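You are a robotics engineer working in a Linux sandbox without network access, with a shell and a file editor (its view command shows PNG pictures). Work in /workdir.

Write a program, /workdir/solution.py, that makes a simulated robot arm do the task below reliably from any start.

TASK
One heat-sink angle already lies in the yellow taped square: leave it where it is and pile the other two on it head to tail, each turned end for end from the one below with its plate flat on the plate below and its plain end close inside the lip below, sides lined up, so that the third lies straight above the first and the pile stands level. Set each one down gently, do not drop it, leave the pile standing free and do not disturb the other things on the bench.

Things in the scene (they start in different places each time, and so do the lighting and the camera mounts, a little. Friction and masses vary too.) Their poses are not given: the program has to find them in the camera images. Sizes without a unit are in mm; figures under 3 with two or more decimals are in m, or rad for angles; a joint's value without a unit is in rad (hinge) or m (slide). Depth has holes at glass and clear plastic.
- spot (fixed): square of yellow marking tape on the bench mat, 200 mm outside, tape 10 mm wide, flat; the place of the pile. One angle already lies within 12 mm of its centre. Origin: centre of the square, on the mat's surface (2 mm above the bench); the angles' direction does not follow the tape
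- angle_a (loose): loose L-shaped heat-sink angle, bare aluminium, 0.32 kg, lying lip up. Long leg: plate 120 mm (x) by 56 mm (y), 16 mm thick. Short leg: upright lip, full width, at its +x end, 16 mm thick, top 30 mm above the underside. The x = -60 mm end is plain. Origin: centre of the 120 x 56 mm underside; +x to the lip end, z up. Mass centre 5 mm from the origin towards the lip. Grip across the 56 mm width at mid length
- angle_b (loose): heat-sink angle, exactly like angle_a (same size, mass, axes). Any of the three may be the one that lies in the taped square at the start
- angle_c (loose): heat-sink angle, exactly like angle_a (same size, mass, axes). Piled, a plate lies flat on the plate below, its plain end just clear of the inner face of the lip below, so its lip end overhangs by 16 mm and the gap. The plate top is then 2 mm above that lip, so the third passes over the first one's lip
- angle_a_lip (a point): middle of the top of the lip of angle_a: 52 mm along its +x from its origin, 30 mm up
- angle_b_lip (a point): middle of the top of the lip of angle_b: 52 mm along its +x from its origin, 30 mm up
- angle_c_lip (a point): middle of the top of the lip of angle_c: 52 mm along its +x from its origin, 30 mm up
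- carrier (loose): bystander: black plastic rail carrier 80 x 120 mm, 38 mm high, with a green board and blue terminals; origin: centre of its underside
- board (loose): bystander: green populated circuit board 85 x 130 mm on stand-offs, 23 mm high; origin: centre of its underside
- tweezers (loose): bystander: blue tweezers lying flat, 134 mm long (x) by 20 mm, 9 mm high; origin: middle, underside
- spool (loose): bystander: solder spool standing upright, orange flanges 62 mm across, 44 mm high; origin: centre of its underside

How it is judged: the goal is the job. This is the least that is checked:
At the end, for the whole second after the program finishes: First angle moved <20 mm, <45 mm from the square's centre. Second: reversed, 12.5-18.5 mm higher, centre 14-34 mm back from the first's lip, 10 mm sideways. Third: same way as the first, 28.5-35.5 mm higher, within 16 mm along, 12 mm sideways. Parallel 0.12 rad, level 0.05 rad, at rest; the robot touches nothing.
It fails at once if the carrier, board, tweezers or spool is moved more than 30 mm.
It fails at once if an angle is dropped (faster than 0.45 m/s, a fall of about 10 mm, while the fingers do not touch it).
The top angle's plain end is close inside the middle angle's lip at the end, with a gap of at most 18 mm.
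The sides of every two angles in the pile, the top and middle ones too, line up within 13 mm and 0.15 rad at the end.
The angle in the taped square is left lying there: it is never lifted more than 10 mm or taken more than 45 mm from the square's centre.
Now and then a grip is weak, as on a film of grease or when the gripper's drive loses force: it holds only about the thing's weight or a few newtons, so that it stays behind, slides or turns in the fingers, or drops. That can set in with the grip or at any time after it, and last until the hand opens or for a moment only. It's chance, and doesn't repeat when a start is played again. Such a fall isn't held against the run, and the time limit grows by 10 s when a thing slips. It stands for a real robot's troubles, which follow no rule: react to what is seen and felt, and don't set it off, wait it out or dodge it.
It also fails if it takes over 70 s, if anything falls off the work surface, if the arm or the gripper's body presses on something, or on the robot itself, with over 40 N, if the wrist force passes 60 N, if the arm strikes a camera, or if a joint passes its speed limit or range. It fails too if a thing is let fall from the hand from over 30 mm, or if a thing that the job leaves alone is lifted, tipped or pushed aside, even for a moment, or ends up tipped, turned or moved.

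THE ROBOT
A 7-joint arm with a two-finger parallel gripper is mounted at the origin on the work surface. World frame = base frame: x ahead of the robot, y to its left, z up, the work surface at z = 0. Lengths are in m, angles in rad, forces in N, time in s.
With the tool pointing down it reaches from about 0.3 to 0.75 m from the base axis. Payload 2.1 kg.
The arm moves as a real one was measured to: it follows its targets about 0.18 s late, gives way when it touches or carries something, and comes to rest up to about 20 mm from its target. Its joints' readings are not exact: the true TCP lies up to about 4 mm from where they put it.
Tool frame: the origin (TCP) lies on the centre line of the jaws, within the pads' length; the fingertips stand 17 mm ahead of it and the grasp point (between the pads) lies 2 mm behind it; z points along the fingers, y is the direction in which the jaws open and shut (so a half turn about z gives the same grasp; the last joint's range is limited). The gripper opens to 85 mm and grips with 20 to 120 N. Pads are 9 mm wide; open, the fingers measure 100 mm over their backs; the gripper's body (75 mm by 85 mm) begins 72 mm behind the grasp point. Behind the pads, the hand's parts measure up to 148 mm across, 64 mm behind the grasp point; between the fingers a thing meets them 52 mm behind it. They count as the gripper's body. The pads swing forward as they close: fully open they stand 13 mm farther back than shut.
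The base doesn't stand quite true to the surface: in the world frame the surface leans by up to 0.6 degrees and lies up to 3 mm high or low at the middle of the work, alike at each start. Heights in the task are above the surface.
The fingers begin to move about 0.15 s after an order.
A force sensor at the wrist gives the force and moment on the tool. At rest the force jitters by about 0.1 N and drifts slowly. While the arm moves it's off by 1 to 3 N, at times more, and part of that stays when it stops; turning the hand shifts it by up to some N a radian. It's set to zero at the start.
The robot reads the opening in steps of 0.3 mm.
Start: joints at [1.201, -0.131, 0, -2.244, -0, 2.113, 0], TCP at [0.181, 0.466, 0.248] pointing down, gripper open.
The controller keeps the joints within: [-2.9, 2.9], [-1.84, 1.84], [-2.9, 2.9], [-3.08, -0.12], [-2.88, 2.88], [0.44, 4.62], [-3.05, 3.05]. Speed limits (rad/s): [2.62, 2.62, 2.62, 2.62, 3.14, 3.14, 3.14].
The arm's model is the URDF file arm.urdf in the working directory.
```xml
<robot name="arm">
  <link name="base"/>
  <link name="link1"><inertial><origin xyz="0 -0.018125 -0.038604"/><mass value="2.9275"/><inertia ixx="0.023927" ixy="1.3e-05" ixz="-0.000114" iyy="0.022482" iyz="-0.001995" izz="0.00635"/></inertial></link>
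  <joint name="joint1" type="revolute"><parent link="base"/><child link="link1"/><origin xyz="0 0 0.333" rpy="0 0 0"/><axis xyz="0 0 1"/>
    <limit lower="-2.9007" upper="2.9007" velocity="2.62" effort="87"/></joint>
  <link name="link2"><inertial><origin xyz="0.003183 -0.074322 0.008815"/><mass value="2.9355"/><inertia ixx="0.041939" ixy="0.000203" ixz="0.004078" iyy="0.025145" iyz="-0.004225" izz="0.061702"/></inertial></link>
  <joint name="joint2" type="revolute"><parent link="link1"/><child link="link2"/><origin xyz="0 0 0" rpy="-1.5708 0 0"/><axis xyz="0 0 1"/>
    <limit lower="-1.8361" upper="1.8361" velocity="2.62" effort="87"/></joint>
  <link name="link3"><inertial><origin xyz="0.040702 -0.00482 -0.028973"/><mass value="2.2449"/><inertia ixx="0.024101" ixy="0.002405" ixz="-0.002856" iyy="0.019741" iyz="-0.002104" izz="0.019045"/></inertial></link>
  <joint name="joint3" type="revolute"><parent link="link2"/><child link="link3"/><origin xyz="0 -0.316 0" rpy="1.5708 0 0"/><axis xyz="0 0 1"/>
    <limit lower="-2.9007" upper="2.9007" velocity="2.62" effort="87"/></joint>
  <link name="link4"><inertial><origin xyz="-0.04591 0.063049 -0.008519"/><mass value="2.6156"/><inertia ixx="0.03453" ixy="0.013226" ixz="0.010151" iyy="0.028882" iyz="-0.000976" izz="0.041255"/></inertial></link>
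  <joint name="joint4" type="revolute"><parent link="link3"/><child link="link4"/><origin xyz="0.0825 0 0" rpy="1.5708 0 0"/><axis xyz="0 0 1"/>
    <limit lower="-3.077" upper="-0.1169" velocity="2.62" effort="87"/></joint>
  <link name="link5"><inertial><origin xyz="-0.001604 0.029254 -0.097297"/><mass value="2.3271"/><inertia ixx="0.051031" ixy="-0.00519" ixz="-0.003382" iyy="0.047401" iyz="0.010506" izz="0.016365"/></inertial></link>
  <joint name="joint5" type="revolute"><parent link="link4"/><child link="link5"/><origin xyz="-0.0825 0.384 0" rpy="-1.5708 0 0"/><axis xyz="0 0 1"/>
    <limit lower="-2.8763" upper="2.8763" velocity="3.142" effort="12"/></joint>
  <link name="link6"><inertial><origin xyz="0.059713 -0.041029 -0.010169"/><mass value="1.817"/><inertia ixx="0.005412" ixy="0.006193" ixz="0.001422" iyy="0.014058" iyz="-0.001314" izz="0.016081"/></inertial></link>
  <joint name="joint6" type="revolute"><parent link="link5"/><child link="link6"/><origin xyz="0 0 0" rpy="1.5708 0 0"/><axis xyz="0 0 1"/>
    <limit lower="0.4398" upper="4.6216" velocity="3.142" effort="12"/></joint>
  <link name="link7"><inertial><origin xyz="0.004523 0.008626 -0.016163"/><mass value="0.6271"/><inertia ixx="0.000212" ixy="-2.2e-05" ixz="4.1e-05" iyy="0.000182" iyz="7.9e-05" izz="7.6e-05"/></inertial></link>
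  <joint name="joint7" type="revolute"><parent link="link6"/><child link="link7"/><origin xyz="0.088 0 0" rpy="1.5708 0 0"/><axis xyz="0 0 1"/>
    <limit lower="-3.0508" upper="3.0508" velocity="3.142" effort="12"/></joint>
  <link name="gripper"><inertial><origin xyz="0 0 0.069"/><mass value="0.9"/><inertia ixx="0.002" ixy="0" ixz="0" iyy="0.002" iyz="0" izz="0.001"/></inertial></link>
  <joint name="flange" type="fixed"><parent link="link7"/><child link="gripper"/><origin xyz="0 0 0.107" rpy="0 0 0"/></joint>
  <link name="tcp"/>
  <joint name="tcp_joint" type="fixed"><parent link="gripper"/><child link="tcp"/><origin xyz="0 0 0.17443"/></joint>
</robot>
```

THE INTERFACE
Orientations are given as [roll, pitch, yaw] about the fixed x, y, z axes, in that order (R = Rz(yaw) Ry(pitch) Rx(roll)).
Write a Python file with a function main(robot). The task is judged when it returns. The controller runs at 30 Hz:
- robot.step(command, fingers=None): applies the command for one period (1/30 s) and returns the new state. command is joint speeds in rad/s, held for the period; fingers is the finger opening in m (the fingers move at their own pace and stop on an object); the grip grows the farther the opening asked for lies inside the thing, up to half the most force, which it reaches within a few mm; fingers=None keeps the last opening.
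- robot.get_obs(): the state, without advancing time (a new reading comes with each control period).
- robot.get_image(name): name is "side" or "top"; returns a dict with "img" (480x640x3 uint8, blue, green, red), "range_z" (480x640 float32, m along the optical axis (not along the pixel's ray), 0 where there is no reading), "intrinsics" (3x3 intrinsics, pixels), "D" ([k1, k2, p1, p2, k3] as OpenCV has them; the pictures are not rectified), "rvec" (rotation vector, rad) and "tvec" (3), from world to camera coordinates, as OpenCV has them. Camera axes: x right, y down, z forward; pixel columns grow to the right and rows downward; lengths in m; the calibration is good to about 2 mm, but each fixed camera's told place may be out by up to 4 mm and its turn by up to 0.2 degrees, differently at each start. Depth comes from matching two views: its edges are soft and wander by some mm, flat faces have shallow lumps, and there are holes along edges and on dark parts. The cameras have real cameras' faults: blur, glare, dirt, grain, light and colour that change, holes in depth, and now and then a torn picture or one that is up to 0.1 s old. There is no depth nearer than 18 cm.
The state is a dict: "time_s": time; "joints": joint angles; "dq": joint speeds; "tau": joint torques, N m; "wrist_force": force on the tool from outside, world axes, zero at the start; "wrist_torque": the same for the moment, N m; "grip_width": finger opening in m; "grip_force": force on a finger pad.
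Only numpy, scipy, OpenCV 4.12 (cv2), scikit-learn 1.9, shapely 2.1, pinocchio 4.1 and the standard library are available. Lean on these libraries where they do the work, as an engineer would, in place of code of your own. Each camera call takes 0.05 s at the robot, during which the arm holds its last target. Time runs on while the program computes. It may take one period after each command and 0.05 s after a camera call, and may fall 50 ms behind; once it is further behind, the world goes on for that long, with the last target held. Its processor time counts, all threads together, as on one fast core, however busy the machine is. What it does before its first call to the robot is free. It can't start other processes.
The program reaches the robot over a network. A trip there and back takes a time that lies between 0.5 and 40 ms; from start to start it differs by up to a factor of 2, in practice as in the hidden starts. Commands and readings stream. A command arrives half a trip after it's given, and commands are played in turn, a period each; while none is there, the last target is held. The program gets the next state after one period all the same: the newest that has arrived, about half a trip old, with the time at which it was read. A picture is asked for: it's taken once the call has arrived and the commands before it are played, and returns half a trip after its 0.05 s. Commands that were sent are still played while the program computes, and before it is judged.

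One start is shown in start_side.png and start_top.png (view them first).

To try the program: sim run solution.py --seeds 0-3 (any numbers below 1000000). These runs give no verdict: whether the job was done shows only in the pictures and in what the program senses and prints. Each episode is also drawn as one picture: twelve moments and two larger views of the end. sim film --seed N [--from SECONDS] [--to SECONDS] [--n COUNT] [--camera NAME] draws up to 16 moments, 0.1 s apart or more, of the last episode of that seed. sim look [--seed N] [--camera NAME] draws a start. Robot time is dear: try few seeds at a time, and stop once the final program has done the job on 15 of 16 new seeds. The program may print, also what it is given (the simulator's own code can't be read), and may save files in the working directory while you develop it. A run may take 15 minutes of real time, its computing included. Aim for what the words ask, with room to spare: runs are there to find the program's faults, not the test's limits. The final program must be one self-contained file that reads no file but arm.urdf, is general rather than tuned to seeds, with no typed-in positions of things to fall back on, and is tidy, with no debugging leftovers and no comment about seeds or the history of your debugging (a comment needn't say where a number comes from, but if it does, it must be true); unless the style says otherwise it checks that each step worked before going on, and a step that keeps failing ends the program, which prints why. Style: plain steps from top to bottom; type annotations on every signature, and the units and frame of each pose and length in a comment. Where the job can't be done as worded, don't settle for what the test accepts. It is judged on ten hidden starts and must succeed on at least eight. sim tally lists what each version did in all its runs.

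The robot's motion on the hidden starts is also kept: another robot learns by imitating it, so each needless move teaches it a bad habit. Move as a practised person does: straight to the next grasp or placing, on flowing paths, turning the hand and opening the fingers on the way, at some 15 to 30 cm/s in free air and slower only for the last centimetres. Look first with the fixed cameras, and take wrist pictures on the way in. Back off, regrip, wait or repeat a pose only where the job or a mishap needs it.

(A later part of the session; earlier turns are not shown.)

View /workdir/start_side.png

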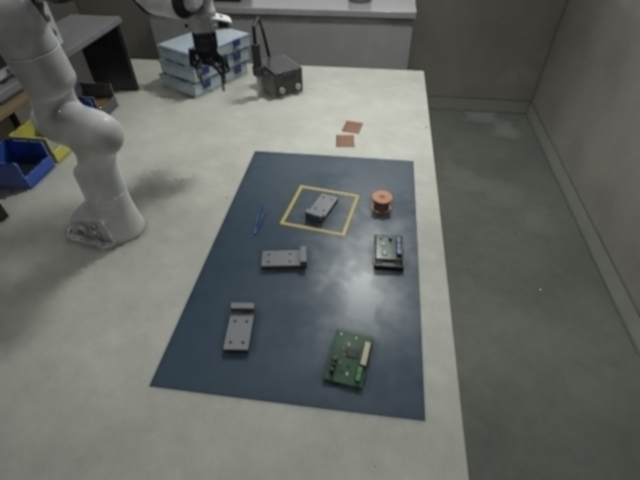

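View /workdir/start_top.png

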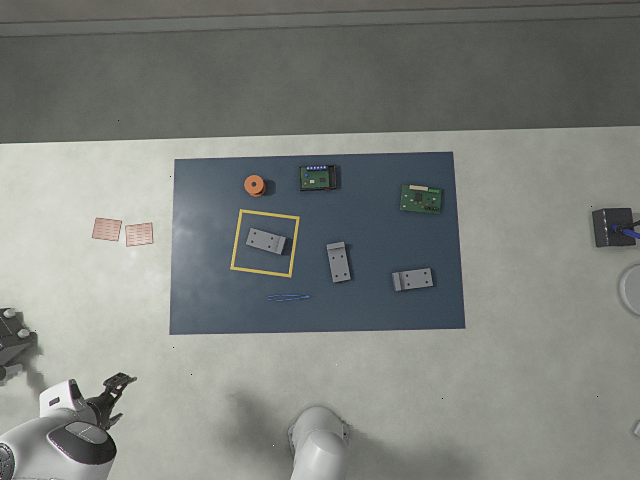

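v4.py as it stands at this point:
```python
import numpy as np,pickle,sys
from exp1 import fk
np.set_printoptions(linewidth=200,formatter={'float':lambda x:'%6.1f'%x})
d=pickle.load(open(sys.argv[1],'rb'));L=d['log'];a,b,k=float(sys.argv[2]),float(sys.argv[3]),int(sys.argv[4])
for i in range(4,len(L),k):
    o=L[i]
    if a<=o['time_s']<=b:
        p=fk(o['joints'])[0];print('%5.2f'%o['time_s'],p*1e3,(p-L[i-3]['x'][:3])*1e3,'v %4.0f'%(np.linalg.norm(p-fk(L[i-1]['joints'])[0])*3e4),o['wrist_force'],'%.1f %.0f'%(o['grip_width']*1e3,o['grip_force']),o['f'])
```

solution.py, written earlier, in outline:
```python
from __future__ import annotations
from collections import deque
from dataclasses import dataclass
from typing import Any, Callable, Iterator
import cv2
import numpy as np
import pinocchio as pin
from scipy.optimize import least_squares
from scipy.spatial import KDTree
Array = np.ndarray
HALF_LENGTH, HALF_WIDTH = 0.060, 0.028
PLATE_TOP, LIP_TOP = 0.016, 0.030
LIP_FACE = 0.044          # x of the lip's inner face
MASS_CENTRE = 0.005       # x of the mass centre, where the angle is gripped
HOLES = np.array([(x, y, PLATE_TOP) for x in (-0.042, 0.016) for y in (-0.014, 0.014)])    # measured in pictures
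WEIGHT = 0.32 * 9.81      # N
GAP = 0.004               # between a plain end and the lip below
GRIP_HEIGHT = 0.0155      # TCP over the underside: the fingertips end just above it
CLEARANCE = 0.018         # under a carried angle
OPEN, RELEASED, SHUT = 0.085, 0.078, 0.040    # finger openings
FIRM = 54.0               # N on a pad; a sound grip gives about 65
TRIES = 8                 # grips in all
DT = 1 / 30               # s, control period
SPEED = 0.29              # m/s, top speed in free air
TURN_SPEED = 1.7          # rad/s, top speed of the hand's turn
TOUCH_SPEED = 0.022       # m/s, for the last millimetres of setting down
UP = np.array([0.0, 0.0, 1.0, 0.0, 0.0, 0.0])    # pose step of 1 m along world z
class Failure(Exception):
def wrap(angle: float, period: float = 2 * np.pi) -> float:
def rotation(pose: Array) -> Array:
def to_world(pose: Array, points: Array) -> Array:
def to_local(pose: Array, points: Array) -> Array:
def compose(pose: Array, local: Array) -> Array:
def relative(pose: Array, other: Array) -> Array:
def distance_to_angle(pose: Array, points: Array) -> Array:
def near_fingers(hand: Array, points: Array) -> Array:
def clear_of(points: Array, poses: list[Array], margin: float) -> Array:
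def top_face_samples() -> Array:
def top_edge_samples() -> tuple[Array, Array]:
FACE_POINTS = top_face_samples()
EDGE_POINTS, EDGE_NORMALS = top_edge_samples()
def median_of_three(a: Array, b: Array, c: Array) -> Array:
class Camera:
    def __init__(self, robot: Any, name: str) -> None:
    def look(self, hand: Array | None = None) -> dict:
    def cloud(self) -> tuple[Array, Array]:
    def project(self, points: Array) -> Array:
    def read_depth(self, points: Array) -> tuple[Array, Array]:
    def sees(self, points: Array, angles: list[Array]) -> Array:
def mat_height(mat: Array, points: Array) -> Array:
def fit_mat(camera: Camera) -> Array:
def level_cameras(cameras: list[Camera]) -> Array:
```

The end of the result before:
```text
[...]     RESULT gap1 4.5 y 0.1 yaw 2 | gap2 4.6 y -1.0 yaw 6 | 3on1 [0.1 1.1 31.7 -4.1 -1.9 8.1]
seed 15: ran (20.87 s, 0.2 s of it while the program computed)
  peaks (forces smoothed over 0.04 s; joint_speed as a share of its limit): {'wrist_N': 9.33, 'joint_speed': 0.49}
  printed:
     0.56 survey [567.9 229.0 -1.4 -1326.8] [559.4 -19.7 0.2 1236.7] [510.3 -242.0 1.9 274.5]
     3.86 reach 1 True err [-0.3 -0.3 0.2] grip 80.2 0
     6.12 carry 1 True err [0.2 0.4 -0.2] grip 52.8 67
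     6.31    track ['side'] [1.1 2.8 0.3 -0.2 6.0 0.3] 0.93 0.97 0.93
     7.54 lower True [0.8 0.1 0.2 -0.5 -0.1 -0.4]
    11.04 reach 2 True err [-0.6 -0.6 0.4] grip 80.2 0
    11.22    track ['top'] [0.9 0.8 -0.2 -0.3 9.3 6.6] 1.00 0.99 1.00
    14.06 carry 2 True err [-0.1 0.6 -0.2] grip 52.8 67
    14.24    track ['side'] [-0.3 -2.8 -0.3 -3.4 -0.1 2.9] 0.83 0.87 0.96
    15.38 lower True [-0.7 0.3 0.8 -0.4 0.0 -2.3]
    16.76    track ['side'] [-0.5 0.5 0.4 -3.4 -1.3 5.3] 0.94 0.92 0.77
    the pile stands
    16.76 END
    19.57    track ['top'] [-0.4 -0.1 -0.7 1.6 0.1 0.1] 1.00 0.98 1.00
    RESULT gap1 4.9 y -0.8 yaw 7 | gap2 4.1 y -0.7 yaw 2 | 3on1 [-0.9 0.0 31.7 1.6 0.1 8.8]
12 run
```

```bash
cd /workdir; ls log; python v4.py log/r_59[34]_202.pkl 11.1 12.3 1; echo; python v4.py log/r_507_211.pkl 4.7 5.4 1; echo;  python v4.py log/r_507_211.pkl 12.4 15 2
python - <<'E'
import numpy as np,pickle,glob
for f in sorted(glob.glob('log/r_*')):
    L=pickle.load(open(f,'rb'))['log'];F=np.array([o['wrist_force'] for o in L]);b=[np.linalg.norm(F[i-1:i+1].mean(0)-F[i-14:i+1].mean(0)) for i in range(15,len(L))]
    mv=[np.linalg.norm(L[i]['x']-L[i-1]['x'])>1e-6 for i in range(15,len(L))];b=np.array(b)*mv
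    g=[o['grip_force'] for i,o in enumerate(L) if i>12 and L[i-12]['f']==.04 and o['f']==.04]
    print(f,'%.1f at %.1f'%(b.max(),L[15+b.argmax()]['time_s']),np.percentile(g,[0,2,50,100]).round())
from solution import *
import pinocchio as pin
class R:
    def get_obs(s):return dict(joints=START_JOINTS)
a=Arm(R())
for x in(.45,.6):
  for q3 in(0,.2,.4):
    a.plan[-1]=np.array([0,.3,q3,-2.2,0,2.5,0.])
    for i in range(3):a.plan[-1]=a.solve(np.array([x,0,.05,0,0,0]))
    print(x,a.plan[-1].round(2))
E
```

```text
e1_10969.pkl
e1_32090.pkl
e1_44136.pkl
r_507_211.pkl
r_520_242.pkl
r_539_245.pkl
r_557_246.pkl
r_562_192.pkl
r_568_229.pkl
r_573_229.pkl
r_580_244.pkl
r_583_193.pkl
r_590_197.pkl
r_593_202.pkl
r_595_174.pkl
11.12 [ 493.3 -260.5   17.4] [  -0.4   -0.5    0.8] v    1 [   4.5    4.4    0.2] 84.6 0 0.04
11.15 [ 493.3 -260.6   17.5] [  -0.4   -0.6    0.8] v    2 [   4.5    4.4   -0.1] 80.2 0 0.04
11.36 [ 495.0 -261.4   19.3] [   1.3   -1.3    2.7] v   79 [   4.1    4.1   -0.7] 52.8 67 0.04
11.39 [ 495.2 -261.5   19.4] [   1.5   -1.5    2.8] v   10 [   4.7    4.2   -1.8] 52.8 67 0.04
11.43 [ 495.0 -261.3   18.9] [   1.3   -1.3    2.2] v   20 [   0.1    7.0   21.2] 52.8 70 0.04
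11.46 [ 495.0 -261.3   18.9] [   1.3   -1.3    2.2] v    1 [   4.4    4.5    3.4] 52.8 68 0.04
11.49 [ 495.0 -261.4   18.9] [   1.3   -1.4    2.2] v    2 [   4.3    4.4    2.6] 52.8 68 0.04
11.53 [ 495.0 -261.4   18.9] [   1.3   -1.3    2.2] v    1 [   4.3    4.5    2.4] 52.8 68 0.04
11.56 [ 495.0 -261.4   18.9] [   1.3   -1.4    2.2] v    1 [   4.3    4.4    2.2] 52.8 68 0.04
11.59 [ 495.0 -261.4   18.9] [   1.3   -1.3    2.2] v    1 [   4.2    4.4    2.2] 52.8 68 0.04
11.62 [ 495.0 -261.4   18.9] [   1.3   -1.3    2.2] v    1 [   4.4    4.4    2.1] 52.8 68 0.04
11.66 [ 495.0 -261.3   18.9] [   1.3   -1.3    2.2] v    1 [   4.4    4.5    2.0] 52.8 68 0.04
11.88 [ 495.0 -261.4   18.9] [   1.3   -1.3    2.2] v    1 [   4.2    4.1    2.0] 52.8 68 0.04
11.91 [ 495.0 -261.4   18.9] [   1.3   -1.3    2.2] v    1 [   4.3    4.4    2.0] 52.8 68 0.04
11.94 [ 495.0 -261.4   18.9] [   1.3   -1.3    2.2] v    1 [   4.5    4.3    2.0] 52.8 68 0.04
11.97 [ 495.0 -261.4   18.9] [   1.3   -1.4    2.2] v    1 [   5.0    4.2    0.2] 52.8 68 0.04
12.01 [ 495.1 -261.4   19.1] [   1.4   -1.4    2.0] v    6 [   4.3    4.3   -2.8] 52.8 67 0.04
12.04 [ 495.0 -261.3   19.4] [   1.3   -1.3    1.5] v   10 [   4.6    4.0   -3.8] 52.8 67 0.04
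12.07 [ 494.7 -261.2   20.3] [   1.0   -1.2    0.8] v   28 [   4.6    4.2   -4.0] 52.8 67 0.04
12.11 [ 494.4 -261.0   22.0] [   0.7   -0.9    0.2] v   54 [   4.6    4.0   -4.7] 52.8 67 0.04
12.14 [ 494.0 -260.8   24.7] [   0.3   -0.8   -0.4] v   82 [   4.5    4.0   -4.5] 52.8 67 0.04
12.18 [ 493.6 -260.7   28.4] [  -0.1   -0.6   -0.9] v  112 [   4.0    4.5   -4.2] 52.8 67 0.04
12.21 [ 493.4 -260.5   33.1] [  -0.3   -0.5   -1.2] v  139 [   3.7    4.2   -4.1] 52.8 67 0.04
12.24 [ 493.1 -260.4   38.4] [  -0.6   -0.4   -1.5] v  161 [   4.6    5.2   -4.2] 52.8 67 0.04
12.28 [ 493.0 -260.3   44.3] [  -0.7   -0.3   -1.6] v  177 [   4.7    4.8   -3.4] 52.8 67 0.04

 4.72 [ 617.2  -43.4   40.0] [  -0.1   -0.4   -2.7] v  148 [  -1.9    0.8   -4.5] 52.6 67 0.04
 4.76 [ 617.2  -43.4   45.1] [  -0.2   -0.4   -2.8] v  154 [  -1.6    1.4   -3.5] 52.6 67 0.04
 4.79 [ 617.1  -43.3   50.1] [  -0.1   -0.5   -2.8] v  150 [  -1.2    1.0   -2.2] 52.6 67 0.04
 4.83 [ 617.1  -42.9   54.6] [   0.0   -0.6   -2.6] v  137 [  -1.2    0.2   -2.4] 52.6 67 0.04
 4.86 [ 616.8  -42.0   58.5] [   0.1   -0.7   -2.3] v  119 [  -0.9   -0.2   -1.3] 52.6 66 0.04
 4.89 [ 616.4  -40.7   61.6] [   0.4   -0.9   -1.8] v  102 [  -0.8   -0.6   -1.7] 52.6 64 0.04
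 4.92 [ 615.7  -38.6   63.8] [   0.6   -1.0   -1.4] v   94 [  -0.7   -0.6   -1.1] 54.5 23 0.04
 4.96 [ 614.7  -35.8   65.1] [   0.7   -1.2   -1.0] v   99 [   0.2   -1.6   -2.4] 52.3 70 0.04
 4.99 [ 613.1  -32.1   65.8] [   0.6   -1.4   -0.7] v  122 [  -0.2   -2.0   -2.5] 52.3 69 0.04
 5.03 [ 611.3  -27.7   66.1] [   0.7   -1.8   -0.5] v  141 [  -1.2   -0.7   -3.0] 52.3 69 0.04
 5.06 [ 609.4  -23.1   66.1] [   0.6   -1.8   -0.4] v  150 [  -2.4   -0.1   -2.4] 52.3 69 0.04
 5.09 [ 607.6  -18.7   66.1] [   0.5   -1.6   -0.4] v  142 [  -3.2    1.5   -3.0] 52.3 69 0.04
 5.12 [ 606.1  -14.8   66.0] [   0.3   -1.2   -0.5] v  125 [  -2.4    2.7   -2.4] 52.3 69 0.04
 5.16 [ 604.9  -11.8   65.9] [   0.2   -0.7   -0.6] v   99 [  -1.6    2.5   -3.2] 52.3 69 0.04
 5.19 [ 604.2   -9.7   65.9] [   0.1   -0.2   -0.7] v   66 [  -1.7    2.7   -3.1] 52.3 69 0.04
 5.22 [ 603.8   -8.6   65.7] [  -0.1    0.5   -0.8] v   36 [  -1.3    1.8   -3.6] 52.3 69 0.04
 5.26 [ 603.7   -8.2   65.7] [  -0.2    0.9   -0.9] v   12 [  -0.9    0.7   -3.4] 52.3 69 0.04
 5.29 [ 603.7   -8.1   65.6] [  -0.3    1.0   -0.9] v    3 [  -0.9    1.0   -3.4] 52.3 69 0.04
 5.33 [ 603.7   -8.1   65.7] [  -0.2    1.0   -0.9] v    1 [  -1.3    0.2   -3.4] 52.3 69 0.04

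12.46 [ 524.6 -288.2   22.7] [   1.0   -0.8    2.0] v   77 [   0.2    0.1   -0.9] 52.6 66 0.04
12.53 [ 524.5 -288.1   22.1] [   0.9   -0.7    1.5] v   15 [  -1.3    0.4    4.5] 52.6 67 0.04
12.59 [ 524.5 -288.1   22.1] [   0.9   -0.8    1.5] v    0 [  -0.7    0.3    1.9] 52.6 67 0.04
12.66 [ 524.6 -288.1   22.2] [   0.9   -0.8    1.6] v    4 [  -0.4    0.0   -1.1] 52.6 66 0.04
12.72 [ 524.7 -288.2   22.9] [   1.0   -0.8    1.1] v   16 [  -0.3   -0.2   -3.1] 54.7 24 0.04
12.79 [ 524.5 -288.1   26.1] [   0.8   -0.8    0.3] v   56 [   0.1   -0.1   -1.2] 54.7 21 0.04
12.86 [ 524.5 -288.1   28.4] [   0.8   -0.8    1.2] v   20 [  -0.5    0.2   -0.3] 54.7 17 0.04
12.93 [ 524.5 -288.1   28.5] [   0.9   -0.8    1.2] v    1 [  -0.2   -0.0   -1.1] 54.7 17 0.04
12.99 [ 524.6 -288.1   28.5] [   0.9   -0.8    1.3] v    2 [  -0.8    0.3    1.2] 54.2 22 0.04
13.06 [ 524.5 -288.1   28.5] [   0.9   -0.8    1.3] v    0 [  -1.0    0.7    1.8] 54.2 23 0.04
13.12 [ 524.8 -288.3   28.7] [   0.7   -0.5    1.4] v    8 [  -0.7    0.3   -1.5] 54.2 24 0.04
13.19 [ 525.0 -288.4   28.7] [   0.5   -0.3    1.5] v    3 [  -0.2   -0.1   -1.6] 54.2 24 0.04
13.26 [ 525.0 -288.4   28.7] [   0.5   -0.2    1.6] v    1 [  -0.3    0.1   -1.3] 54.2 24 0.04
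13.32 [ 525.0 -288.4   28.7] [   0.5   -0.3    2.0] v    0 [  -0.1    0.1   -0.9] 54.2 24 0.04
13.39 [ 525.0 -288.4   28.7] [   0.5   -0.2    2.5] v    1 [  -0.5    0.5   -0.1] 54.2 24 0.04
13.46 [ 525.0 -288.4   28.7] [   0.5   -0.2    3.3] v    2 [  -0.8    0.4    0.6] 54.2 24 0.04
13.53 [ 525.0 -288.4   28.6] [   0.4   -0.3    4.3] v    3 [  -1.1    0.5    1.8] 54.2 24 0.04
13.59 [ 525.0 -288.4   28.6] [   0.5   -0.2    5.7] v    1 [  -1.6    0.6    2.6] 54.2 24 0.04
13.66 [ 525.0 -288.4   28.6] [   0.5   -0.3    7.0] v    3 [  -1.2    0.5    2.9] 54.2 24 0.04
13.72 [ 525.2 -288.4   28.4] [   0.6   -0.3    8.3] v    5 [  -1.2    0.5    2.9] 54.2 24 0.04
13.79 [ 525.3 -288.5   27.7] [   0.7   -0.4    9.1] v   11 [  -1.6    0.8    3.2] 54.2 25 0.04
13.86 [ 525.3 -288.5   26.7] [   0.7   -0.4    9.5] v   18 [  -1.3    0.7    2.9] 54.2 27 0.04
13.93 [ 525.3 -288.6   25.2] [   0.7   -0.4    9.5] v   23 [  -1.2    0.8    3.3] 54.2 29 0.04
13.99 [ 525.3 -288.6   23.5] [   0.7   -0.4    9.4] v   26 [  -1.0    0.5    3.9] 54.2 30 0.04
14.06 [ 525.3 -288.5   21.6] [   0.7   -0.4    8.9] v   30 [  -1.5    0.6    3.4] 54.7 24 0.04
14.12 [ 525.3 -288.6   19.5] [   0.8   -0.4    8.2] v   33 [  -1.2    0.4    2.9] 54.7 24 0.04
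14.19 [ 525.5 -288.7   17.4] [   1.0   -0.6    7.6] v   28 [  -2.1    0.8   10.6] 55.3 22 0.04
14.26 [ 527.0 -289.5   17.4] [   2.5   -1.4    9.1] v   18 [  -1.0    0.6    6.7] 55.3 18 0.078
14.32 [ 527.7 -289.9   17.5] [   3.2   -1.8   10.6] v   12 [  -0.7    0.3    3.2] 55.3 17 0.078
14.39 [ 527.7 -289.9   17.4] [   3.2   -1.7   10.5] v    2 [   0.0   -0.2    0.8] 55.8 7 0.078
14.46 [ 527.1 -289.6   16.0] [   2.5   -1.4    9.1] v   31 [  -0.1   -0.1    1.2] 64.8 0 0.078
14.53 [ 526.3 -289.1   14.6] [   1.7   -1.0    5.6] v   17 [  -0.3   -0.3   -0.4] 74.8 0 0.078
14.59 [ 525.1 -288.5   15.5] [   0.6   -0.3    0.1] v   30 [   0.0   -0.0    1.5] 78.0 0 0.078
14.66 [ 523.9 -287.8   14.2] [  -0.6    0.4   -3.2] v   38 [  -0.1   -0.1    0.9] 78.0 0 0.085
14.72 [ 522.8 -287.2   12.1] [  -1.8    0.9   -5.5] v   31 [   0.4   -0.1    1.1] 78.0 2 0.085
14.79 [ 522.9 -287.3   13.1] [  -1.6    0.9   -5.2] v   25 [   0.0   -0.1    0.2] 82.7 0 0.085
14.86 [ 523.0 -287.3   16.7] [  -1.6    0.9   -4.8] v   63 [  -0.2    0.7   -0.6] 85.1 0 0.085
14.93 [ 522.9 -287.2   23.4] [  -1.7    0.9   -4.4] v  115 [   0.5   -0.1   -0.5] 85.1 0 0.085
14.99 [ 522.7 -287.1   33.7] [  -1.9    1.1   -4.1] v  168 [  -0.2   -0.3   -1.1] 85.1 0 0.085
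log/r_507_211.pkl 5.0 at 8.7 [16. 21. 67. 71.]
log/r_520_242.pkl 5.1 at 16.1 [67. 67. 67. 68.]
log/r_539_245.pkl 7.4 at 15.9 [67. 67. 67. 69.]
log/r_557_246.pkl 9.9 at 11.8 [67. 67. 67. 68.]
log/r_562_192.pkl 5.0 at 4.6 [67. 67. 67. 68.]
log/r_568_229.pkl 7.7 at 11.4 [67. 67. 67. 68.]
log/r_573_229.pkl 5.2 at 4.3 [66. 66. 66. 67.]
log/r_580_244.pkl 9.4 at 15.7 [66. 66. 66. 69.]
log/r_583_193.pkl 6.7 at 4.3 [66. 66. 66. 68.]
log/r_590_197.pkl 4.8 at 4.4 [65. 65. 66. 67.]
log/r_593_202.pkl 11.2 at 11.5 [66. 66. 67. 71.]
log/r_595_174.pkl 5.7 at 15.3 [66. 66. 67. 68.]
0.45 [-0.    0.11  0.   -2.57 -0.    2.68  0.  ]
0.45 [-0.21  0.11  0.2  -2.57 -0.05  2.68  0.04]
0.45 [-0.42  0.12  0.4  -2.57 -0.1   2.68  0.07]
0.6 [-0.    0.44  0.   -2.03 -0.    2.48  0.  ]
0.6 [-0.2   0.45  0.2  -2.03 -0.14  2.47  0.09]
0.6 [-0.39  0.48  0.4  -2.03 -0.29  2.45  0.19]
```

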